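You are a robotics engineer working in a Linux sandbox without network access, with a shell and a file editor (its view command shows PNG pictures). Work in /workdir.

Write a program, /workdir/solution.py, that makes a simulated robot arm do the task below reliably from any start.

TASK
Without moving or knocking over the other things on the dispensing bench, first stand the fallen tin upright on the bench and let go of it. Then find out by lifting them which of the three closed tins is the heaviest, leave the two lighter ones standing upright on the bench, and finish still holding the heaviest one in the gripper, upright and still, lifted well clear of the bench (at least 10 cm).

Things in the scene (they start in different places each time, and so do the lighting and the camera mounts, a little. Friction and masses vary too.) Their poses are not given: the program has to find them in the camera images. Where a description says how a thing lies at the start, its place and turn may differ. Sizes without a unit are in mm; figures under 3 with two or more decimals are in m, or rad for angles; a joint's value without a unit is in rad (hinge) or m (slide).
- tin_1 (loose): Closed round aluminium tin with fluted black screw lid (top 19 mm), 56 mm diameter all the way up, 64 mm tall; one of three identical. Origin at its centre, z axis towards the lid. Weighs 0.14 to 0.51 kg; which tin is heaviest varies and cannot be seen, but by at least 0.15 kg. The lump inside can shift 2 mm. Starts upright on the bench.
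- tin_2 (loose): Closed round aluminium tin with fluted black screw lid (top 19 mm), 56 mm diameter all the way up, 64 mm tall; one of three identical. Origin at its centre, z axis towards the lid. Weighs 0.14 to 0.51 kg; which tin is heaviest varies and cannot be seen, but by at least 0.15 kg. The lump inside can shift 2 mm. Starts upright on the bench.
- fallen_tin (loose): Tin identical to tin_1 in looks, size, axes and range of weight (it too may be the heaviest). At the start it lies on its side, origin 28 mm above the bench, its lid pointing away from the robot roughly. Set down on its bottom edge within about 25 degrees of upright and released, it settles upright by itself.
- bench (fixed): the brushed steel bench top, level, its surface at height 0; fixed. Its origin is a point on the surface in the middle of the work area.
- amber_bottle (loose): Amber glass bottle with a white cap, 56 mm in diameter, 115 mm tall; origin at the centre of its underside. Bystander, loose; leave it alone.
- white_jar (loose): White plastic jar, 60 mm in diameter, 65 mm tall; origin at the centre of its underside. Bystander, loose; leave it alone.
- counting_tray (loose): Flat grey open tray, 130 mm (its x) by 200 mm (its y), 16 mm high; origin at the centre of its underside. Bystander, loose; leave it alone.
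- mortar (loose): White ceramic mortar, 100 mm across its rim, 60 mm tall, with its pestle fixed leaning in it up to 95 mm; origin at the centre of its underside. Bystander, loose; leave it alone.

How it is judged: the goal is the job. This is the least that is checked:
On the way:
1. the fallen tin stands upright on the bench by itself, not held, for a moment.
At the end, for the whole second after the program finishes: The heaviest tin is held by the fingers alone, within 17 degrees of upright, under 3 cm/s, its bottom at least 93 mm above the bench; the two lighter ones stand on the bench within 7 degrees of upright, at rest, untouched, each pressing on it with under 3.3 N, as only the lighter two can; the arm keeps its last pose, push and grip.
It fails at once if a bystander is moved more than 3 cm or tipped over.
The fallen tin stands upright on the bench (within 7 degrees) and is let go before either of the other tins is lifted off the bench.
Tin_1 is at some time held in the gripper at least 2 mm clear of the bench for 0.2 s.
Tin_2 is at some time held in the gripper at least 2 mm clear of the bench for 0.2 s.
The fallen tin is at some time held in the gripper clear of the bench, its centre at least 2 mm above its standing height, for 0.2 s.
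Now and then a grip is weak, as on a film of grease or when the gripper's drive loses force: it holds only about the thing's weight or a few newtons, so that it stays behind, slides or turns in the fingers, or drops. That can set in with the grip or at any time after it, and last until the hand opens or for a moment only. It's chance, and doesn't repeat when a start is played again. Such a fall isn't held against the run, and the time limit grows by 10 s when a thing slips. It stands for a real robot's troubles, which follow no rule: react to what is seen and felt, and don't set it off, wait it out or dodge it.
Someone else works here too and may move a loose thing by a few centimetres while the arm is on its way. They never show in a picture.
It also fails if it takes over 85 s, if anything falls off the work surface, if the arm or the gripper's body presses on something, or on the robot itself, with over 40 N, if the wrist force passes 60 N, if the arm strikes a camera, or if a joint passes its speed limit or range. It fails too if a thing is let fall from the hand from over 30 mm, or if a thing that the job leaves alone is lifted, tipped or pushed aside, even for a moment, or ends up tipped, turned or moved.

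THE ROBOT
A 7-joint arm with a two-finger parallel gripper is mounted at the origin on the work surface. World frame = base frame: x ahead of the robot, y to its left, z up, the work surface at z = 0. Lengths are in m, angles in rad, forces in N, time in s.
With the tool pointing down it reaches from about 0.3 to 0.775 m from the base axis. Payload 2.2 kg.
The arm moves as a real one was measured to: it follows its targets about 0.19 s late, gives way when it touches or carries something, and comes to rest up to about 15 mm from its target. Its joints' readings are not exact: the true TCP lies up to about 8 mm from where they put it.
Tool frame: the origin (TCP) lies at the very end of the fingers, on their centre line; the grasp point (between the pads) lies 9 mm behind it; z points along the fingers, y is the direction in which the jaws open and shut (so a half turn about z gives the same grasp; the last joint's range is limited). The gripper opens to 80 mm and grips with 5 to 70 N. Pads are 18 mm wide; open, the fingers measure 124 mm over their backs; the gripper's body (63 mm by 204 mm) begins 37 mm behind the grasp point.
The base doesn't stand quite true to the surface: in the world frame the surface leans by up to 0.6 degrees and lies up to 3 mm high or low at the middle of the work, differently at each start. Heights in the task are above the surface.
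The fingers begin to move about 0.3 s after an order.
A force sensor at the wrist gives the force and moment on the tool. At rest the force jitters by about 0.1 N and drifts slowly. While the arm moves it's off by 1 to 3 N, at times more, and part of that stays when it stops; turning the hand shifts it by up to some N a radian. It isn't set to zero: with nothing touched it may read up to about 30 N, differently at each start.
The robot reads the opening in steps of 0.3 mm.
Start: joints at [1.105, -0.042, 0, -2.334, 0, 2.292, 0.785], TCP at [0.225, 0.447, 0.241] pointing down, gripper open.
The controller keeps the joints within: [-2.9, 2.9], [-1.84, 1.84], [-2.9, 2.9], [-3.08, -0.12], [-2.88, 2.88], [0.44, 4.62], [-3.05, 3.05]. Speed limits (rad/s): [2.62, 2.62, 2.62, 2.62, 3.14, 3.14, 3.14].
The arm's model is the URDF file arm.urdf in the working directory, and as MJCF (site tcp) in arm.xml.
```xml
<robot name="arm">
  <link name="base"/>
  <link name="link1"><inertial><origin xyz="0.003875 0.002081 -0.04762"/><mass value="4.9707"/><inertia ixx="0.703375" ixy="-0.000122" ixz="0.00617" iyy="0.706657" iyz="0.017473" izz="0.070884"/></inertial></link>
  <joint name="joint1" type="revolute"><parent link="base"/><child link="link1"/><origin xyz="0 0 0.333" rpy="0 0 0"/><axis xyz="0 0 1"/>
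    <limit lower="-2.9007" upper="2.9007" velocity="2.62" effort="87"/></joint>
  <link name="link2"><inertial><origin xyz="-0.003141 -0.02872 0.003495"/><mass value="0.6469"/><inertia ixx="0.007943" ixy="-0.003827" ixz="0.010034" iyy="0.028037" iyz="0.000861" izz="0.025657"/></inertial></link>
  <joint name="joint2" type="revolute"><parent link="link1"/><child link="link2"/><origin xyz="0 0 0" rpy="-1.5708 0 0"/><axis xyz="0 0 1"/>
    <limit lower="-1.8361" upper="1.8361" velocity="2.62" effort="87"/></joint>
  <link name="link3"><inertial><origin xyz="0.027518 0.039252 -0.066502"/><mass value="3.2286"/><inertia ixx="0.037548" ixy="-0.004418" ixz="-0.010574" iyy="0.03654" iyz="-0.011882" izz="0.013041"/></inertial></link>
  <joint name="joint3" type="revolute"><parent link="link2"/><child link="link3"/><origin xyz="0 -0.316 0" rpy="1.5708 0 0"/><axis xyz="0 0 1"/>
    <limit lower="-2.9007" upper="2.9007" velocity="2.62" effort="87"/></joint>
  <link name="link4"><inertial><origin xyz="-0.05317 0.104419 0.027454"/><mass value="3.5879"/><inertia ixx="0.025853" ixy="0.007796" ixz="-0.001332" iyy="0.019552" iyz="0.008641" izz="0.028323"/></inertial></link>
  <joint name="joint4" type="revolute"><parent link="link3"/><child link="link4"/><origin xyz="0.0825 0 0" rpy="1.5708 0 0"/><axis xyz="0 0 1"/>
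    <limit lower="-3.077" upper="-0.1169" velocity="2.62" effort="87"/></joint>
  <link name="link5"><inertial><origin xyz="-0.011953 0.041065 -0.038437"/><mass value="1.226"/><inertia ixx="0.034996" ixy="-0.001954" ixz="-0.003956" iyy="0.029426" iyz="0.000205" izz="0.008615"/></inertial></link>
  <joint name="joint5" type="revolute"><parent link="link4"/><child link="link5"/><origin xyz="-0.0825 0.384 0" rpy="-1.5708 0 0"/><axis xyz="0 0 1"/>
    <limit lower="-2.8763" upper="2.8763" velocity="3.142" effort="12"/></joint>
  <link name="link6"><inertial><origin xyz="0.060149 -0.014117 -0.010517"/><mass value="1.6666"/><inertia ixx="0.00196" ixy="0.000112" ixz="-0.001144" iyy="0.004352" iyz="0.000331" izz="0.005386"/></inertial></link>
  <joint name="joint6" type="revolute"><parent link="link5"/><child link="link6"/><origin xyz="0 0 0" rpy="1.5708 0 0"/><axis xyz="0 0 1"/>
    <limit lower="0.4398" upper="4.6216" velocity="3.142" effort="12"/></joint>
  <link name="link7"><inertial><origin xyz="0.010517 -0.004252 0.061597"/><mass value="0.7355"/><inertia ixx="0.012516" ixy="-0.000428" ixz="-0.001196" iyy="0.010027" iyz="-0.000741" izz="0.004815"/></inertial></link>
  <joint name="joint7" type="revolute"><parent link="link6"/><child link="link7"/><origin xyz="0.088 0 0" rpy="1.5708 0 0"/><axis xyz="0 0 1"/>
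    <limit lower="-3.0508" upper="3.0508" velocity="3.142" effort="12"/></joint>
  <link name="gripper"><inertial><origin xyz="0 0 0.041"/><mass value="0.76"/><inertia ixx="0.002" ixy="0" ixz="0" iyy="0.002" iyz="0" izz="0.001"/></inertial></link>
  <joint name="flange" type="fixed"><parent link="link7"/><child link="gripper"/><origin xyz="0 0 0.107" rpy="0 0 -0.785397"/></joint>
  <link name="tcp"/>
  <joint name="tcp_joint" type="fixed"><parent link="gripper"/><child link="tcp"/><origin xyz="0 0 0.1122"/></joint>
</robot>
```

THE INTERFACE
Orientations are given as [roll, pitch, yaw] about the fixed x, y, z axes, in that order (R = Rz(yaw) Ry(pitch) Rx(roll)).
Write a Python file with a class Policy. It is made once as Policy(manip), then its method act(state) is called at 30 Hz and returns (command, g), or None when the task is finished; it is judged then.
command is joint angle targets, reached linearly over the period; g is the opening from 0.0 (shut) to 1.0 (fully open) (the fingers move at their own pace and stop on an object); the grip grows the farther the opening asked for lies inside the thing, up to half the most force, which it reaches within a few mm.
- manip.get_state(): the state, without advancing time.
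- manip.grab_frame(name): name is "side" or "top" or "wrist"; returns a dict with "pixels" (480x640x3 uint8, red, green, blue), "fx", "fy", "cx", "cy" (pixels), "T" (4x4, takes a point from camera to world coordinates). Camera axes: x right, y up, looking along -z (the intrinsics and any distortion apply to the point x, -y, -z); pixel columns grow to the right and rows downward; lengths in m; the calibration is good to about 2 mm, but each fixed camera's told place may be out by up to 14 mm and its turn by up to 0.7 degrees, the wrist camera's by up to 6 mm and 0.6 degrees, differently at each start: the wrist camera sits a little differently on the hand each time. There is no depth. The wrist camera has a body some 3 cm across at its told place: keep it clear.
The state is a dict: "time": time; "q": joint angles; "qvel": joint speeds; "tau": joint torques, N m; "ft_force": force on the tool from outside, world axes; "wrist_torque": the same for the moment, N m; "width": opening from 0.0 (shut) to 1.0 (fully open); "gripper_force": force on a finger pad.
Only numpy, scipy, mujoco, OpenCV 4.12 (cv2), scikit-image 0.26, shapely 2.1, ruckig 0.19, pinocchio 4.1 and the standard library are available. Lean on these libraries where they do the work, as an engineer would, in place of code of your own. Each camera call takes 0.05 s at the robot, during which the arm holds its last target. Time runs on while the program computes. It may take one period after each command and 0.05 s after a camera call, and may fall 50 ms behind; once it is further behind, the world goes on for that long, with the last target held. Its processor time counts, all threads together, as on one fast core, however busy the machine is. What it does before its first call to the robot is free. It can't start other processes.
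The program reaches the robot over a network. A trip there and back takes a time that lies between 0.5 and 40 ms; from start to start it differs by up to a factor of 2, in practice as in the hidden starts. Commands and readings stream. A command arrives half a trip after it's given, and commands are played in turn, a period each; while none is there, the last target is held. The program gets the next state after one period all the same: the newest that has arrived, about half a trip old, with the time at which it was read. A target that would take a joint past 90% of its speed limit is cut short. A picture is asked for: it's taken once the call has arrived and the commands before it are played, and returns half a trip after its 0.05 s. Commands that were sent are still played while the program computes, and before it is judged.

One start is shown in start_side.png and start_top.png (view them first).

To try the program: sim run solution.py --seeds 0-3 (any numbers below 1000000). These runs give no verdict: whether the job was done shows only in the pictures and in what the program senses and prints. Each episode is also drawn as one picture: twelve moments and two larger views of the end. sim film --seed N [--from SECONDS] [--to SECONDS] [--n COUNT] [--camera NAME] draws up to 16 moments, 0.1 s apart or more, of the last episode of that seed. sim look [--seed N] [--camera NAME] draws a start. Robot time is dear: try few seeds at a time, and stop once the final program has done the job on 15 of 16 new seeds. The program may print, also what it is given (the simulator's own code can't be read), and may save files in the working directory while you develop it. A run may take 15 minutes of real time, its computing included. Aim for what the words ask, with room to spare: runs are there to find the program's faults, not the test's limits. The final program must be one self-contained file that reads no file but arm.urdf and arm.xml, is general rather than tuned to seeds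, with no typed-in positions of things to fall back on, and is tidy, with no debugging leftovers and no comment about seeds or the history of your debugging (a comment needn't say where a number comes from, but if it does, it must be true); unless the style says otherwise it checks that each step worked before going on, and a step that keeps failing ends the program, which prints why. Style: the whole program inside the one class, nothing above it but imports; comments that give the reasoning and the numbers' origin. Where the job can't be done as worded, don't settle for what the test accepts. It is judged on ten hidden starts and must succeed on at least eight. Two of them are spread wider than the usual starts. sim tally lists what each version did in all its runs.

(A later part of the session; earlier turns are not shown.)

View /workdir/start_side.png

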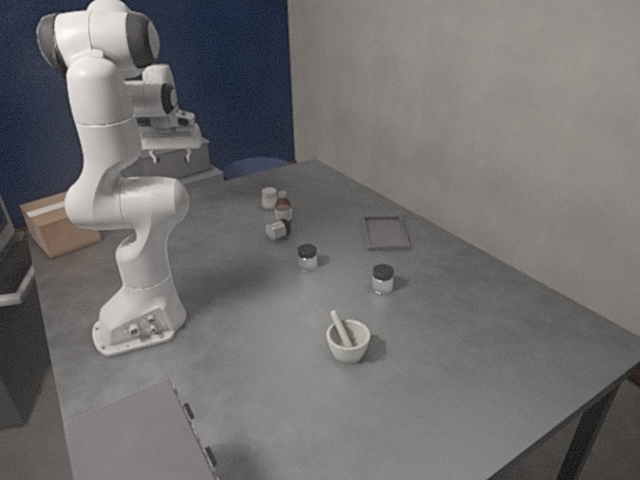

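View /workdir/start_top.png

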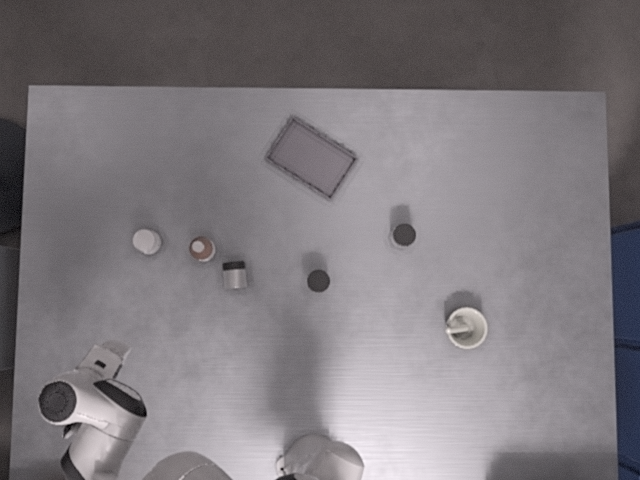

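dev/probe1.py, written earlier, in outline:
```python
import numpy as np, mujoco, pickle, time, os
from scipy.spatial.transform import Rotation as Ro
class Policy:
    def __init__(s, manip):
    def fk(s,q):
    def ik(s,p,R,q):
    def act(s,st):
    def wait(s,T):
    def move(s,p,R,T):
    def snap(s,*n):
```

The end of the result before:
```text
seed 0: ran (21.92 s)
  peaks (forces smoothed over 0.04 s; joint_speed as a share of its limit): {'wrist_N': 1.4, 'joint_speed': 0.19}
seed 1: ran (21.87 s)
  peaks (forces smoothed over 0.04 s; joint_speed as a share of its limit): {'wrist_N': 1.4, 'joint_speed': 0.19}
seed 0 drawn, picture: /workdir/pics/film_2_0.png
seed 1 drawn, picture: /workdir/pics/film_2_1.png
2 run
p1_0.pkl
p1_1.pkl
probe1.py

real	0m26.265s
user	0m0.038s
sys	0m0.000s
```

```bash
cd /workdir; cat > dev/a1.py <<'E'
import pickle,numpy as np,cv2,sys
sys.path.insert(0,'dev')
from probe1 import *
np.set_printoptions(precision=4,suppress=True,linewidth=170)
P=Policy(None); ims=[]
for k in (0,1):
    log,fr=pickle.load(open(f'dev/p1_{k}.pkl','rb'))
    for n,f,st in fr:
        if n=='wrist':
            p,R=P.fk(st['q']); H=np.eye(4);H[:3,:3]=R;H[:3,3]=p
            print(n,(np.linalg.inv(H)@f['T'])[:3].ravel(),st['width']); ims.append(f['pixels'][...,::-1])
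        else: print(n,np.array(f['T'])[:3].ravel())
    for n,f,st in fr[:3]: print(n,{a:b for a,b in f.items() if a not in('pixels','T')})
    for l in log[::6]:
        p,R=P.fk(l['q']);pc,Rc=P.fk(l['cmd'])
        if k==0 or l['time']>9: print('%.2f'%l['time'],pc,(p-pc)*1e3,np.array(l['ft_force']).round(2),np.array(l['wrist_torque']).round(2),np.array(l['tau'])[[1,3,5]].round(2),'%.3f %.1f'%(l['width'],l['gripper_force']))
cv2.imwrite('m.png',np.vstack([np.hstack([ims[i] for i in r]) for r in ([1,2,3],[4,5,6],[8,9,10])]))
E
python dev/a1.py; python -c "import matplotlib"
```

View /workdir/m.png

View /workdir/pics/film_2_0.png

```text
top [-0.013   0.9965 -0.0831  0.4001 -0.9999 -0.0134 -0.0041 -0.0017 -0.0052  0.0831  0.9965  1.6534]
side [ 0.8416  0.2704 -0.4676 -0.1181 -0.5402  0.4184 -0.7302 -1.0043 -0.0018  0.8671  0.4982  0.7368]
wrist [ 0.0005  0.9285  0.3713  0.0808  1.     -0.0004 -0.0005  0.0059 -0.0003  0.3713 -0.9285 -0.0927] 1.0000496894409936
wrist [ 0.0005  0.9285  0.3713  0.0808  1.     -0.0004 -0.0005  0.0059 -0.0003  0.3713 -0.9285 -0.0927] 1.0000496894409936
wrist [ 0.0005  0.9285  0.3713  0.0808  1.     -0.0004 -0.0005  0.0059 -0.0003  0.3713 -0.9285 -0.0927] 1.0000496894409936
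wrist [ 0.0005  0.9285  0.3713  0.0808  1.     -0.0004 -0.0005  0.0059 -0.0003  0.3713 -0.9285 -0.0927] 1.0000496894409936
wrist [ 0.0005  0.9285  0.3713  0.0808  1.     -0.0004 -0.0005  0.0059 -0.0003  0.3713 -0.9285 -0.0927] 1.0000496894409936
top [-0.013   0.9965 -0.0831  0.4001 -0.9999 -0.0134 -0.0041 -0.0017 -0.0052  0.0831  0.9965  1.6534]
side [ 0.8416  0.2704 -0.4676 -0.1181 -0.5402  0.4184 -0.7302 -1.0043 -0.0018  0.8671  0.4982  0.7368]
wrist [ 0.0005  0.9285  0.3713  0.0808  1.     -0.0004 -0.0005  0.0059 -0.0003  0.3713 -0.9285 -0.0927] 0.6983105590062111
wrist [ 0.0005  0.9285  0.3713  0.0808  1.     -0.0004 -0.0005  0.0059 -0.0003  0.3713 -0.9285 -0.0927] 0.004310559006211179
top {'fx': 655.5461673964759, 'fy': 655.5461673964759, 'cx': 306.6696921002835, 'cy': 244.1258583990489}
side {'fx': 462.4405658818915, 'fy': 462.4405658818915, 'cx': 319.297398922042, 'cy': 240.2539547494174}
wrist {'fx': 335.8059343080222, 'fy': 335.8059343080222, 'cx': 327.7370076151549, 'cy': 227.6791492118207}
0.00 [0.2242 0.4461 0.2403] [0. 0. 0.] [  4.61   8.98 -15.06] [ 0.21 -0.27 -0.1 ] [-26.96  20.94   2.35] 1.000 0.0
0.41 [0.2242 0.4461 0.2403] [-0.0745 -0.1482 -0.1749] [  4.3    8.86 -14.85] [ 0.21 -0.27 -0.1 ] [-26.86  20.8    2.29] 1.000 0.0
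0.61 [0.2242 0.4461 0.2403] [-0.2475 -0.4905 -0.5742] [  4.66   9.09 -14.94] [ 0.21 -0.28 -0.09] [-26.91  20.83   2.35] 1.000 0.0
0.81 [0.2256 0.4446 0.2401] [-1.6347  0.9978 -0.3465] [  4.7    8.82 -15.03] [ 0.21 -0.27 -0.1 ] [-26.85  20.82   2.37] 1.000 0.0
1.01 [0.2415 0.4273 0.2373] [-17.332   17.8412   2.1501] [  4.48   9.46 -15.12] [ 0.25 -0.23 -0.08] [-27.07  20.54   2.36] 1.000 0.0
1.21 [0.2793 0.3861 0.2305] [-44.2485  48.5549   4.5415] [  4.43  11.14 -15.3 ] [ 0.34 -0.18 -0.08] [-28.61  20.08   2.98] 1.000 0.0
1.41 [0.3324 0.3282 0.221 ] [-61.2934  72.4745   5.4232] [  3.6   11.44 -16.04] [ 0.34 -0.21 -0.09] [-28.41  20.05   3.11] 1.000 0.0
1.61 [0.3868 0.2688 0.2113] [-61.0881  74.6667   6.4709] [  4.85  11.71 -13.59] [ 0.24 -0.28 -0.08] [-26.85  20.13   3.11] 1.000 0.0
1.81 [0.4279 0.2241 0.2039] [-48.5949  54.3364   7.4466] [  4.75   9.38 -16.46] [ 0.13 -0.3  -0.07] [-24.43  20.06   3.14] 1.000 0.0
2.01 [0.4474 0.2028 0.2005] [-30.1495  22.018    5.6537] [  6.47   6.94 -14.93] [ 0.07 -0.26 -0.06] [-24.49  21.41   3.13] 1.000 0.0
2.21 [0.45 0.2  0.2 ] [-12.4448  -2.1434   0.894 ] [  4.23   7.62 -15.03] [ 0.09 -0.24 -0.04] [-25.73  21.11   3.2 ] 1.000 0.0
2.41 [0.45 0.2  0.2 ] [-6.8499 -5.4411 -1.3687] [  5.45   8.41 -15.4 ] [ 0.16 -0.2  -0.03] [-26.23  21.03   3.11] 1.000 0.0
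2.61 [0.45 0.2  0.2 ] [-6.1102 -5.2289 -1.5214] [  5.11   8.69 -15.27] [ 0.21 -0.18 -0.03] [-26.02  21.08   3.23] 1.000 0.0
2.81 [0.45 0.2  0.2 ] [-6.0188 -5.1894 -1.4329] [  4.95   8.81 -15.  ] [ 0.2  -0.17 -0.03] [-25.97  21.11   3.13] 1.000 0.0
3.01 [0.45 0.2  0.2 ] [-6.0182 -5.1894 -1.4317] [  5.01   8.55 -14.95] [ 0.19 -0.19 -0.03] [-25.99  21.05   3.1 ] 1.000 0.0
3.21 [0.45 0.2  0.2 ] [-6.0212 -5.1666 -1.4295] [  4.97   8.57 -15.29] [ 0.19 -0.19 -0.03] [-26.02  21.15   3.14] 1.000 0.0
3.48 [0.4515 0.1941 0.2   ] [-7.4795  0.6918 -1.4291] [  4.98   8.58 -15.04] [ 0.19 -0.17 -0.03] [-26.01  21.     3.11] 1.000 0.0
3.68 [0.4574 0.1703 0.2   ] [-12.9375  23.3824  -1.4291] [  4.79   9.17 -14.98] [ 0.25 -0.16 -0.03] [-26.09  20.56   3.1 ] 1.000 0.0
3.88 [0.4678 0.1287 0.2   ] [-16.9643  49.619   -1.4348] [  5.33   9.5  -15.28] [ 0.29 -0.15 -0.03] [-26.25  19.84   3.01] 1.000 0.0
4.08 [0.4802 0.0793 0.2   ] [-15.9954  60.6619  -1.4605] [  5.42   7.83 -14.81] [ 0.24 -0.19 -0.03] [-25.97  19.51   2.99] 1.000 0.0
4.28 [0.4911 0.0356 0.2   ] [-14.4903  53.2565  -1.4722] [  5.34   8.46 -14.89] [ 0.17 -0.21 -0.04] [-25.23  20.32   3.05] 1.000 0.0
4.48 [0.4979 0.0085 0.2   ] [-14.5001  32.9414  -1.2488] [  4.96   8.63 -15.99] [ 0.13 -0.17 -0.03] [-24.09  21.25   3.07] 1.000 0.0
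4.68 [0.5    0.0002 0.2   ] [-11.3614  10.4661  -0.0554] [  4.59   6.52 -14.41] [ 0.1  -0.19 -0.03] [-23.78  20.99   2.98] 1.000 0.0
4.88 [0.5 0.  0.2] [-8.1515  0.3485 -0.3396] [  5.14   8.   -14.93] [ 0.13 -0.18 -0.03] [-24.3   21.07   2.92] 1.000 0.0
5.08 [0.5 0.  0.2] [-7.2598 -0.0391 -1.1859] [  5.     8.72 -15.21] [ 0.2  -0.18 -0.03] [-24.54  21.09   2.92] 1.000 0.0
5.28 [0.5 0.  0.2] [-7.1028 -0.0888 -1.318 ] [  5.06   8.51 -15.08] [ 0.17 -0.18 -0.02] [-24.43  21.09   2.87] 1.000 0.0
5.48 [0.5 0.  0.2] [-7.053  -0.0866 -1.2733] [  4.97   8.65 -15.03] [ 0.18 -0.18 -0.03] [-24.44  21.13   2.94] 1.000 0.0
5.68 [0.5 0.  0.2] [-7.0504 -0.0878 -1.271 ] [  5.07   8.67 -14.91] [ 0.19 -0.18 -0.03] [-24.46  21.15   2.95] 1.000 0.0
5.97 [ 0.4997 -0.0012  0.2   ] [-6.7419  1.1389 -1.2697] [  4.93   8.51 -14.91] [ 0.18 -0.17 -0.03] [-24.47  21.15   2.95] 1.000 0.0
6.17 [ 0.4962 -0.0153  0.2   ] [-3.2286 15.1227 -1.2697] [  4.63   8.86 -14.8 ] [ 0.21 -0.18 -0.03] [-24.52  20.89   2.88] 1.000 0.0
6.37 [ 0.4878 -0.0488  0.2   ] [ 5.0954 40.7649 -1.2134] [  4.62   9.17 -15.21] [ 0.27 -0.18 -0.03] [-24.72  19.83   2.82] 1.000 0.0
6.57 [ 0.476  -0.0958  0.2   ] [14.3461 57.8813 -2.0832] [  4.     8.05 -15.32] [ 0.25 -0.2  -0.03] [-25.38  19.35   2.85] 1.000 0.0
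6.77 [ 0.464 -0.144  0.2  ] [17.3134 58.3923 -4.494 ] [  5.24   8.29 -15.67] [ 0.17 -0.22 -0.03] [-25.22  19.61   3.08] 1.000 0.0
6.97 [ 0.4549 -0.1805  0.2   ] [13.6233 44.0004 -4.5696] [  5.08   8.09 -14.69] [ 0.11 -0.2  -0.03] [-23.81  19.64   3.04] 1.000 0.0
7.17 [ 0.4506 -0.1977  0.2   ] [ 4.7649 21.8886 -4.174 ] [  4.95   9.07 -13.4 ] [ 0.08 -0.17 -0.03] [-22.78  20.44   3.11] 1.000 0.0
7.37 [ 0.45 -0.2   0.2 ] [-2.4757  4.729  -3.9944] [  5.     8.2  -14.97] [ 0.1  -0.16 -0.03] [-22.25  20.81   3.14] 1.000 0.0
7.57 [ 0.45 -0.2   0.2 ] [-3.6579  1.8909 -3.9538] [  5.12   8.52 -15.07] [ 0.15 -0.19 -0.03] [-22.14  20.74   3.18] 1.000 0.0
7.77 [ 0.45 -0.2   0.2 ] [-3.6393  1.8845 -3.9462] [  5.27   8.81 -15.11] [ 0.17 -0.2  -0.03] [-22.08  20.75   3.05] 1.000 0.0
7.97 [ 0.45 -0.2   0.2 ] [-3.6364  1.8827 -3.9447] [  5.14   8.73 -15.15] [ 0.16 -0.19 -0.03] [-22.11  20.73   3.02] 1.000 0.0
8.17 [ 0.45 -0.2   0.2 ] [-3.6369  1.8824 -3.9449] [  5.13   8.69 -15.1 ] [ 0.16 -0.19 -0.04] [-22.13  20.7    3.1 ] 1.000 0.0
8.37 [ 0.45   -0.2     0.1999] [-3.6369  1.8818 -3.8668] [  5.18   8.65 -15.23] [ 0.16 -0.19 -0.03] [-22.08  20.75   3.07] 1.000 0.0
8.64 [ 0.45   -0.2     0.1851] [-3.6006  1.8678 10.99  ] [  5.01   8.51 -15.2 ] [ 0.17 -0.19 -0.03] [-21.54  20.28   3.16] 1.000 0.0
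8.84 [ 0.45   -0.2     0.1567] [-2.3725  2.4285 35.4941] [  4.77   8.78 -14.38] [ 0.15 -0.19 -0.02] [-18.73  18.01   2.99] 1.000 0.0
9.04 [ 0.45 -0.2   0.15] [-3.5797  3.1248 18.9581] [  4.44   8.07 -14.35] [ 0.13 -0.16 -0.03] [-22.31  19.17   3.06] 1.000 0.0
9.24 [ 0.45 -0.2   0.15] [-4.4061  2.8887  0.0508] [  5.06   8.79 -16.08] [ 0.16 -0.19 -0.03] [-25.25  19.51   3.14] 1.000 0.0
9.44 [ 0.45 -0.2   0.15] [-4.5079  2.5691 -2.6587] [  4.9    8.79 -14.58] [ 0.17 -0.19 -0.03] [-24.38  19.11   3.08] 1.000 0.0
9.64 [ 0.45 -0.2   0.15] [-4.6989  1.8515 -2.6161] [  5.39   8.38 -14.96] [ 0.16 -0.19 -0.04] [-24.34  19.16   3.11] 1.000 0.0
9.84 [ 0.45 -0.2   0.15] [-4.7241  1.7732 -2.613 ] [  5.11   8.42 -14.92] [ 0.17 -0.18 -0.04] [-24.34  19.1    3.06] 1.000 0.0
10.04 [ 0.45 -0.2   0.15] [-4.7245  1.7737 -2.6446] [  4.9    8.56 -14.89] [ 0.17 -0.19 -0.03] [-24.4   19.19   3.06] 1.000 0.0
10.24 [ 0.45  -0.2    0.156] [-4.7246  1.7732 -8.5809] [  5.12   8.5  -14.85] [ 0.16 -0.19 -0.03] [-24.63  19.29   3.14] 1.000 0.0
10.44 [ 0.45   -0.2     0.1673] [ -3.454    1.4482 -18.7372] [  4.72   9.24 -15.22] [ 0.15 -0.16 -0.02] [-26.01  19.77   2.52] 1.000 0.0
10.64 [ 0.45 -0.2   0.17] [  0.7636   1.143  -14.363 ] [  5.37   7.55 -15.12] [ 0.17 -0.17 -0.02] [-25.26  19.52   1.64] 1.000 0.0
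10.84 [ 0.45 -0.2   0.17] [ 2.7083  1.1753 -7.7529] [  4.96   8.34 -15.24] [ 0.16 -0.13 -0.02] [-24.2   19.11   1.62] 1.000 0.0
11.04 [ 0.45 -0.2   0.17] [ 2.8196  1.09   -6.6273] [  4.98   8.73 -15.13] [ 0.16 -0.14 -0.02] [-24.46  19.26   1.6 ] 1.000 0.0
11.24 [ 0.45 -0.2   0.17] [ 2.7919  1.0932 -6.6376] [  5.12   8.72 -15.42] [ 0.16 -0.13 -0.02] [-24.4   19.27   1.57] 1.000 0.0
11.44 [ 0.45 -0.2   0.17] [ 2.7897  1.0941 -6.6385] [  4.97   8.59 -15.25] [ 0.16 -0.12 -0.03] [-24.42  19.29   1.7 ] 1.000 0.0
11.64 [ 0.45 -0.2   0.17] [ 2.7861  1.0954 -6.6098] [  4.76   8.54 -15.04] [ 0.17 -0.13 -0.02] [-24.42  19.38   1.65] 1.000 0.0
11.84 [ 0.45  -0.2    0.164] [ 2.7868  1.0924 -0.6708] [  4.85   8.55 -15.2 ] [ 0.16 -0.12 -0.03] [-24.14  19.16   1.66] 1.000 0.0
12.04 [ 0.45   -0.2     0.1527] [ 2.4158  1.2005 10.3097] [  5.04   8.51 -15.  ] [ 0.16 -0.15 -0.02] [-22.23  18.03   2.09] 1.000 0.0
12.24 [ 0.45 -0.2   0.15] [-1.01    1.5545  7.3128] [  5.07   9.05 -15.23] [ 0.17 -0.14 -0.03] [-22.91  18.42   2.86] 1.000 0.0
12.44 [ 0.45 -0.2   0.15] [-3.3791  1.6284  1.1856] [  4.52   9.01 -14.96] [ 0.16 -0.16 -0.03] [-23.93  18.81   3.1 ] 1.000 0.0
12.64 [ 0.45 -0.2   0.15] [-3.7441  1.7661  0.1165] [  5.07   8.68 -14.8 ] [ 0.16 -0.18 -0.03] [-23.63  18.64   3.01] 1.000 0.0
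12.84 [ 0.45 -0.2   0.15] [-3.739   1.774   0.1177] [  5.16   8.6  -14.85] [ 0.15 -0.19 -0.03] [-23.56  18.63   3.12] 1.000 0.0
13.04 [ 0.45 -0.2   0.15] [-3.7399  1.7744  0.1161] [  5.14   8.74 -14.76] [ 0.16 -0.19 -0.03] [-23.61  18.68   3.04] 1.000 0.0
13.24 [ 0.45 -0.2   0.15] [-3.7384  1.7738  0.0868] [  5.19   8.64 -14.91] [ 0.16 -0.18 -0.04] [-23.64  18.6    3.03] 1.000 0.0
13.44 [ 0.45  -0.2    0.156] [-3.7395  1.7746 -5.8521] [  5.06   8.71 -15.05] [ 0.15 -0.19 -0.03] [-23.84  18.83   2.97] 1.000 0.0
13.64 [ 0.45   -0.2     0.1673] [ -3.4176   1.6863 -16.8973] [  4.84   8.56 -15.6 ] [ 0.15 -0.16 -0.03] [-25.86  19.86   2.68] 1.000 0.0
13.84 [ 0.45 -0.2   0.17] [  0.0561   1.163  -14.1061] [  4.65   8.23 -14.95] [ 0.15 -0.17 -0.03] [-25.32  19.59   1.95] 1.000 0.0
14.04 [ 0.45 -0.2   0.17] [ 2.4674  1.1325 -7.8423] [  4.91   9.05 -14.88] [ 0.16 -0.15 -0.02] [-24.19  19.07   1.64] 1.000 0.0
14.24 [ 0.45 -0.2   0.17] [ 2.7908  0.9778 -6.697 ] [  5.07   8.8  -15.03] [ 0.17 -0.13 -0.03] [-24.4   19.24   1.69] 1.000 0.0
14.44 [ 0.45 -0.2   0.17] [ 2.7864  0.9733 -6.6968] [  5.04   8.72 -15.11] [ 0.16 -0.13 -0.02] [-24.42  19.33   1.66] 1.000 0.0
14.64 [ 0.45 -0.2   0.17] [ 2.7832  0.9715 -6.6991] [  4.89   8.49 -15.28] [ 0.16 -0.13 -0.02] [-24.46  19.21   1.67] 1.000 0.0
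14.84 [ 0.45 -0.2   0.17] [ 2.7844  0.9726 -6.7284] [  4.88   8.51 -15.15] [ 0.16 -0.12 -0.02] [-24.4   19.29   1.69] 1.000 0.0
15.04 [ 0.45  -0.2    0.176] [  2.7702   0.9584 -12.6683] [  4.77   8.66 -15.29] [ 0.16 -0.13 -0.01] [-24.66  19.4    1.65] 1.000 0.0
15.24 [ 0.45   -0.2     0.1873] [  2.0831   0.7716 -22.2669] [  5.36   9.03 -15.79] [ 0.16 -0.13 -0.02] [-25.65  20.52   1.71] 1.000 0.0
15.44 [ 0.45 -0.2   0.19] [  2.2924   0.4239 -15.2951] [  5.39   8.53 -14.72] [ 0.16 -0.14 -0.02] [-23.93  20.17   1.69] 1.000 0.0
15.64 [ 0.45 -0.2   0.19] [ 2.2949  0.5365 -7.4044] [  5.47   8.24 -14.86] [ 0.16 -0.13 -0.03] [-22.78  19.95   1.64] 1.000 0.0
15.84 [ 0.45 -0.2   0.19] [ 2.1303  0.561  -6.4016] [  5.15   8.78 -15.33] [ 0.15 -0.13 -0.03] [-23.14  20.08   1.72] 1.000 0.0
16.04 [ 0.45 -0.2   0.19] [ 2.0731  0.5735 -6.4261] [  5.13   8.53 -15.14] [ 0.16 -0.13 -0.02] [-23.13  20.09   1.65] 1.000 0.0
16.24 [ 0.45 -0.2   0.19] [ 2.0684  0.5732 -6.4274] [  5.     8.67 -15.08] [ 0.16 -0.14 -0.03] [-23.15  20.14   1.7 ] 1.000 0.0
16.44 [ 0.45 -0.2   0.19] [ 2.0683  0.5721 -6.3954] [  4.99   8.59 -15.24] [ 0.16 -0.13 -0.02] [-23.16  20.11   1.65] 1.000 0.0
16.64 [ 0.45  -0.2    0.184] [ 2.0669  0.5731 -0.4609] [  5.08   8.81 -15.04] [ 0.16 -0.13 -0.03] [-22.98  19.95   1.69] 1.000 0.0
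16.84 [ 0.45   -0.2     0.1727] [ 1.7815  0.6519 10.5275] [  5.63   8.75 -14.91] [ 0.15 -0.15 -0.01] [-21.06  18.64   2.11] 1.000 0.0
17.04 [ 0.45 -0.2   0.17] [-1.5045  1.0994  7.1148] [  4.85   8.04 -14.29] [ 0.17 -0.14 -0.02] [-21.82  19.1    2.89] 1.000 0.0
17.24 [ 0.45 -0.2   0.17] [-3.7513  0.7993  0.9454] [  5.14   8.47 -15.08] [ 0.15 -0.18 -0.03] [-22.8   19.46   3.13] 1.000 0.0
17.44 [ 0.45 -0.2   0.17] [-4.0447  0.6767 -0.0352] [  5.     8.49 -15.14] [ 0.15 -0.19 -0.04] [-22.55  19.35   3.05] 1.000 0.0
17.64 [ 0.45 -0.2   0.17] [-4.0318  0.6817 -0.0317] [  5.16   8.46 -14.99] [ 0.16 -0.19 -0.02] [-22.48  19.32   3.11] 1.000 0.0
17.84 [ 0.45 -0.2   0.17] [-4.0315  0.6853 -0.0331] [  5.01   8.66 -15.03] [ 0.16 -0.18 -0.03] [-22.49  19.29   3.12] 1.000 0.0
18.04 [ 0.45 -0.2   0.17] [-4.0293  0.6841 -0.0303] [  5.03   8.57 -15.08] [ 0.15 -0.19 -0.03] [-22.57  19.3    3.1 ] 1.000 0.0
18.47 [ 0.45 -0.2   0.17] [-4.0317  0.6858 -0.0325] [  5.09   8.44 -15.24] [ 0.15 -0.19 -0.03] [-22.49  19.27   3.1 ] 1.000 0.0
18.67 [ 0.45 -0.2   0.17] [-4.0311  0.6832 -0.0317] [  4.86   8.51 -15.05] [ 0.15 -0.19 -0.03] [-22.51  19.28   3.09] 0.948 0.0
18.87 [ 0.45 -0.2   0.17] [-4.0307  0.6842 -0.031 ] [  5.14   8.54 -14.96] [ 0.15 -0.18 -0.03] [-22.57  19.26   3.07] 0.728 0.0
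19.07 [ 0.45 -0.2   0.17] [-4.0324  0.6844 -0.033 ] [  4.99   8.56 -15.08] [ 0.16 -0.19 -0.03] [-22.58  19.29   3.1 ] 0.698 0.0
19.27 [ 0.45 -0.2   0.17] [-4.0324  0.6824 -0.032 ] [  5.03   8.54 -15.08] [ 0.15 -0.18 -0.03] [-22.61  19.3    3.09] 0.698 0.0
19.54 [ 0.45 -0.2   0.17] [-4.0303  0.6854 -0.0318] [  4.99   8.37 -14.93] [ 0.15 -0.18 -0.04] [-22.51  19.33   3.09] 0.698 0.0
19.74 [ 0.45 -0.2   0.17] [-4.0321  0.6842 -0.0333] [  4.89   8.41 -15.03] [ 0.15 -0.19 -0.03] [-22.58  19.29   3.12] 0.651 0.0
19.94 [ 0.45 -0.2   0.17] [-4.0327  0.6845 -0.0336] [  5.04   8.63 -15.06] [ 0.16 -0.18 -0.04] [-22.55  19.35   3.1 ] 0.414 0.0
20.14 [ 0.45 -0.2   0.17] [-4.0314  0.684  -0.0327] [  4.9    8.32 -14.95] [ 0.16 -0.19 -0.04] [-22.56  19.3    3.11] 0.164 0.0
20.34 [ 0.45 -0.2   0.17] [-4.0288  0.6833 -0.0297] [  5.18   8.4  -14.92] [ 0.16 -0.19 -0.03] [-22.56  19.26   3.  ] 0.004 0.0
top [-0.0199  0.9964 -0.0824  0.3862 -0.9998 -0.0205 -0.0067  0.022  -0.0084  0.0823  0.9966  1.6665]
side [ 0.8292  0.3118 -0.4639 -0.1122 -0.5581  0.4147 -0.7187 -0.9862 -0.0317  0.8548  0.5179  0.7608]
wrist [ 0.0005  0.9285  0.3713  0.0808  1.     -0.0004 -0.0005  0.0059 -0.0003  0.3713 -0.9285 -0.0927] 1.0000496894409936
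wrist [ 0.0005  0.9285  0.3713  0.0808  1.     -0.0004 -0.0005  0.0059 -0.0003  0.3713 -0.9285 -0.0927] 1.0000496894409936
wrist [ 0.0005  0.9285  0.3713  0.0808  1.     -0.0004 -0.0005  0.0059 -0.0003  0.3713 -0.9285 -0.0927] 1.0000496894409936
wrist [ 0.0005  0.9285  0.3713  0.0808  1.     -0.0004 -0.0005  0.0059 -0.0003  0.3713 -0.9285 -0.0927] 1.0000496894409936
wrist [ 0.0005  0.9285  0.3713  0.0808  1.     -0.0004 -0.0005  0.0059 -0.0003  0.3713 -0.9285 -0.0927] 1.0000496894409936
top [-0.0199  0.9964 -0.0824  0.3862 -0.9998 -0.0205 -0.0067  0.022  -0.0084  0.0823  0.9966  1.6665]
side [ 0.8292  0.3118 -0.4639 -0.1122 -0.5581  0.4147 -0.7187 -0.9862 -0.0317  0.8548  0.5179  0.7608]
wrist [ 0.0005  0.9285  0.3713  0.0808  1.     -0.0004 -0.0005  0.0059 -0.0003  0.3713 -0.9285 -0.0927] 0.6983105590062111
wrist [ 0.0005  0.9285  0.3713  0.0808  1.     -0.0004 -0.0005  0.0059 -0.0003  0.3713 -0.9285 -0.0927] 0.004310559006211179
top {'fx': 655.5461673964759, 'fy': 655.5461673964759, 'cx': 306.6696921002835, 'cy': 244.1258583990489}
side {'fx': 462.4405658818915, 'fy': 462.4405658818915, 'cx': 319.297398922042, 'cy': 240.2539547494174}
wrist {'fx': 335.8059343080222, 'fy': 335.8059343080222, 'cx': 327.7370076151549, 'cy': 227.6791492118207}
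9.01 [ 0.45 -0.2   0.15] [-3.6407  3.1356 17.8401] [ 0.13 -8.66 -5.18] [-0.03  0.03 -0.13] [-22.43  19.19   3.03] 1.000 0.0
9.21 [ 0.45 -0.2   0.15] [-4.4257  2.8844 -0.3432] [ 1.2  -8.38 -3.85] [-0.02  0.01 -0.13] [-25.09  19.69   3.16] 1.000 0.0
9.41 [ 0.45 -0.2   0.15] [-4.5108  2.5283 -2.6652] [ 1.04 -8.14 -3.7 ] [-0.02 -0.   -0.13] [-24.22  19.24   3.08] 1.000 0.0
9.61 [ 0.45 -0.2   0.15] [-4.7057  1.8231 -2.6262] [ 0.93 -8.29 -3.74] [-0.03  0.01 -0.13] [-24.24  19.3    3.06] 1.000 0.0
9.81 [ 0.45 -0.2   0.15] [-4.7244  1.7604 -2.6223] [ 1.07 -8.36 -3.79] [-0.02  0.   -0.13] [-24.29  19.26   3.09] 1.000 0.0
10.01 [ 0.45 -0.2   0.15] [-4.7224  1.7602 -2.6527] [ 1.   -8.33 -3.79] [-0.01  0.01 -0.13] [-24.2   19.25   3.11] 1.000 0.0
10.21 [ 0.45  -0.2    0.156] [-4.7221  1.7591 -8.5895] [ 0.91 -8.2  -3.63] [-0.02  0.01 -0.13] [-24.48  19.43   3.14] 1.000 0.0
10.41 [ 0.45   -0.2     0.1673] [ -3.3122   1.4166 -18.5819] [ 0.99 -8.49 -4.15] [-0.02  0.03 -0.13] [-26.03  19.84   2.51] 1.000 0.0
10.61 [ 0.45 -0.2   0.17] [  0.9107   1.146  -13.9934] [ 1.66 -8.46 -4.22] [-0.02  0.02 -0.13] [-24.96  19.58   1.68] 1.000 0.0
10.81 [ 0.45 -0.2   0.17] [ 2.7274  1.1722 -7.6003] [ 0.6  -8.23 -3.83] [-0.01  0.06 -0.13] [-23.95  19.21   1.57] 1.000 0.0
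11.01 [ 0.45 -0.2   0.17] [ 2.8125  1.0878 -6.6163] [ 0.94 -8.47 -4.05] [-0.01  0.06 -0.13] [-24.3   19.38   1.67] 1.000 0.0
11.21 [ 0.45 -0.2   0.17] [ 2.7864  1.0937 -6.6277] [ 1.06 -8.43 -3.84] [-0.01  0.05 -0.13] [-24.22  19.39   1.73] 1.000 0.0
11.41 [ 0.45 -0.2   0.17] [ 2.7843  1.0941 -6.6283] [ 1.19 -8.48 -4.2 ] [-0.01  0.05 -0.13] [-24.28  19.43   1.62] 1.000 0.0
11.61 [ 0.45 -0.2   0.17] [ 2.7823  1.0891 -6.5958] [ 0.94 -8.42 -3.92] [-0.02  0.06 -0.13] [-24.29  19.41   1.61] 1.000 0.0
11.81 [ 0.45  -0.2    0.164] [ 2.7831  1.0944 -0.6598] [ 1.01 -8.4  -4.1 ] [-0.01  0.06 -0.12] [-24.05  19.16   1.73] 1.000 0.0
12.01 [ 0.45   -0.2     0.1527] [ 2.3254  1.2198 10.2259] [ 1.75 -8.99 -3.65] [-0.01  0.04 -0.13] [-21.95  18.12   2.13] 1.000 0.0
12.21 [ 0.45 -0.2   0.15] [-1.1522  1.5433  6.9848] [ 0.99 -8.15 -3.27] [-0.02  0.05 -0.13] [-22.81  18.55   2.84] 1.000 0.0
12.41 [ 0.45 -0.2   0.15] [-3.4315  1.6343  1.0384] [ 0.76 -8.65 -3.6 ] [-0.03  0.02 -0.12] [-23.71  18.91   3.07] 1.000 0.0
12.61 [ 0.45 -0.2   0.15] [-3.7445  1.766   0.1055] [ 0.97 -8.26 -3.68] [-0.02  0.02 -0.12] [-23.4   18.86   3.04] 1.000 0.0
12.81 [ 0.45 -0.2   0.15] [-3.7406  1.7704  0.1073] [ 0.95 -8.29 -3.59] [-0.03  0.   -0.13] [-23.43  18.82   3.09] 1.000 0.0
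13.01 [ 0.45 -0.2   0.15] [-3.7429  1.7693  0.106 ] [ 0.87 -8.5  -3.63] [-0.03  0.01 -0.13] [-23.43  18.79   3.11] 1.000 0.0
13.21 [ 0.45 -0.2   0.15] [-3.7401  1.7724  0.0755] [ 0.9  -8.43 -3.34] [-0.02  0.01 -0.13] [-23.47  18.76   3.1 ] 1.000 0.0
13.41 [ 0.45  -0.2    0.156] [-3.7405  1.7726 -5.8626] [ 0.96 -8.53 -3.77] [-0.02  0.   -0.13] [-23.69  18.98   3.08] 1.000 0.0
13.61 [ 0.45   -0.2     0.1673] [ -3.3373   1.668  -16.8271] [ 1.04 -8.7  -4.05] [-0.02  0.03 -0.13] [-25.71  20.01   2.75] 1.000 0.0
13.81 [ 0.45 -0.2   0.17] [  0.2064   1.1653 -13.7735] [ 1.56 -9.07 -4.35] [-0.02  0.02 -0.13] [-25.    19.58   1.89] 1.000 0.0
14.01 [ 0.45 -0.2   0.17] [ 2.5115  1.1228 -7.6873] [ 1.2  -8.72 -3.81] [-0.01  0.04 -0.13] [-24.09  19.24   1.55] 1.000 0.0
14.21 [ 0.45 -0.2   0.17] [ 2.789   0.9793 -6.6846] [ 0.98 -8.39 -3.79] [-0.01  0.05 -0.13] [-24.28  19.37   1.69] 1.000 0.0
14.41 [ 0.45 -0.2   0.17] [ 2.7822  0.9713 -6.6858] [ 0.94 -8.32 -4.11] [-0.02  0.06 -0.13] [-24.31  19.51   1.65] 1.000 0.0
14.61 [ 0.45 -0.2   0.17] [ 2.7811  0.9709 -6.6857] [ 0.76 -8.41 -3.83] [-0.02  0.06 -0.12] [-24.25  19.37   1.64] 1.000 0.0
14.81 [ 0.45 -0.2   0.17] [ 2.7812  0.9697 -6.7168] [ 1.06 -8.53 -4.12] [-0.02  0.06 -0.13] [-24.35  19.33   1.64] 1.000 0.0
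15.01 [ 0.45  -0.2    0.176] [  2.7602   0.9524 -12.6586] [ 0.98 -8.62 -3.86] [-0.01  0.06 -0.13] [-24.58  19.52   1.65] 1.000 0.0
15.21 [ 0.45   -0.2     0.1873] [  2.0508   0.7593 -22.0175] [ 0.68 -8.82 -4.88] [-0.01  0.06 -0.13] [-25.5   20.7    1.65] 1.000 0.0
15.41 [ 0.45 -0.2   0.19] [  2.3088   0.4166 -14.8152] [ 1.54 -8.64 -3.47] [-0.01  0.05 -0.13] [-23.63  20.13   1.77] 1.000 0.0
15.61 [ 0.45 -0.2   0.19] [ 2.2777  0.5367 -7.2472] [ 0.87 -8.51 -3.92] [-0.02  0.07 -0.13] [-22.61  20.01   1.67] 1.000 0.0
15.81 [ 0.45 -0.2   0.19] [ 2.1179  0.5598 -6.395 ] [ 1.02 -8.31 -4.  ] [-0.02  0.06 -0.13] [-22.99  20.2    1.62] 1.000 0.0
16.01 [ 0.45 -0.2   0.19] [ 2.0657  0.5733 -6.4177] [ 0.92 -8.6  -4.05] [-0.02  0.06 -0.13] [-22.9   20.21   1.68] 1.000 0.0
16.21 [ 0.45 -0.2   0.19] [ 2.0625  0.5754 -6.419 ] [ 0.88 -8.61 -4.15] [-0.02  0.06 -0.13] [-22.88  20.22   1.61] 1.000 0.0
16.41 [ 0.45 -0.2   0.19] [ 2.059   0.5738 -6.3887] [ 0.79 -8.52 -3.82] [-0.02  0.07 -0.13] [-22.94  20.23   1.63] 1.000 0.0
16.61 [ 0.45  -0.2    0.184] [ 2.0625  0.5725 -0.4492] [ 0.84 -8.47 -4.03] [-0.02  0.06 -0.14] [-22.62  20.02   1.7 ] 1.000 0.0
16.81 [ 0.45   -0.2     0.1727] [ 1.7037  0.6656 10.4364] [ 0.93 -8.2  -3.65] [-0.02  0.04 -0.14] [-20.81  18.71   2.07] 1.000 0.0
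17.01 [ 0.45 -0.2   0.17] [-1.6459  1.0964  6.7684] [ 1.12 -8.64 -3.64] [-0.02  0.05 -0.13] [-21.69  19.25   2.98] 1.000 0.0
17.21 [ 0.45 -0.2   0.17] [-3.792   0.7704  0.8066] [ 0.78 -8.01 -4.24] [-0.02  0.03 -0.13] [-22.67  19.57   3.13] 1.000 0.0
17.41 [ 0.45 -0.2   0.17] [-4.0446  0.6656 -0.046 ] [ 0.93 -8.38 -4.05] [-0.03  0.01 -0.13] [-22.32  19.43   3.08] 1.000 0.0
17.61 [ 0.45 -0.2   0.17] [-4.0336  0.6689 -0.0423] [ 0.88 -8.34 -3.69] [-0.02  0.02 -0.12] [-22.33  19.36   3.07] 1.000 0.0
17.81 [ 0.45 -0.2   0.17] [-4.0316  0.6728 -0.0429] [ 1.12 -8.46 -3.58] [-0.03  0.01 -0.12] [-22.41  19.36   3.08] 1.000 0.0
18.01 [ 0.45 -0.2   0.17] [-4.0317  0.6735 -0.0429] [ 1.12 -8.32 -3.77] [-0.02  0.02 -0.13] [-22.37  19.42   3.06] 1.000 0.0
18.42 [ 0.45 -0.2   0.17] [-4.0341  0.6696 -0.043 ] [ 0.87 -8.41 -3.77] [-0.02  0.02 -0.13] [-22.36  19.42   3.18] 1.000 0.0
18.62 [ 0.45 -0.2   0.17] [-4.0326  0.6722 -0.0432] [ 1.36 -8.21 -3.88] [-0.03  0.   -0.12] [-22.38  19.45   3.1 ] 0.940 0.0
18.82 [ 0.45 -0.2   0.17] [-4.0325  0.6723 -0.0421] [ 0.97 -8.44 -3.8 ] [-0.02  0.01 -0.12] [-22.39  19.3    3.09] 0.724 0.0
19.02 [ 0.45 -0.2   0.17] [-4.0333  0.6721 -0.0434] [ 1.11 -8.41 -3.91] [-0.02  0.01 -0.12] [-22.32  19.44   3.13] 0.698 0.0
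19.22 [ 0.45 -0.2   0.17] [-4.0316  0.6731 -0.0431] [ 1.13 -8.59 -3.83] [-0.02  0.01 -0.14] [-22.41  19.36   3.1 ] 0.698 0.0
19.49 [ 0.45 -0.2   0.17] [-4.0314  0.6715 -0.0421] [ 1.25 -8.4  -3.67] [-0.02  0.01 -0.13] [-22.4   19.36   3.05] 0.698 0.0
19.69 [ 0.45 -0.2   0.17] [-4.0318  0.6717 -0.0427] [ 1.1  -8.58 -3.59] [-0.02  0.01 -0.12] [-22.34  19.43   3.15] 0.642 0.0
19.89 [ 0.45 -0.2   0.17] [-4.0327  0.673  -0.0443] [ 1.07 -8.24 -3.98] [-0.03  0.01 -0.13] [-22.42  19.38   3.08] 0.401 0.0
20.09 [ 0.45 -0.2   0.17] [-4.0328  0.6693 -0.0428] [ 1.25 -8.34 -3.87] [-0.02  0.01 -0.13] [-22.35  19.42   3.11] 0.155 0.0
20.29 [ 0.45 -0.2   0.17] [-4.0326  0.6729 -0.0435] [ 1.05 -8.28 -3.86] [-0.02  0.01 -0.12] [-22.31  19.38   3.04] 0.004 0.0
Traceback (most recent call last):
  File "<string>", line 1, in <module>
    import matplotlib
ModuleNotFoundError: No module named 'matplotlib'
```

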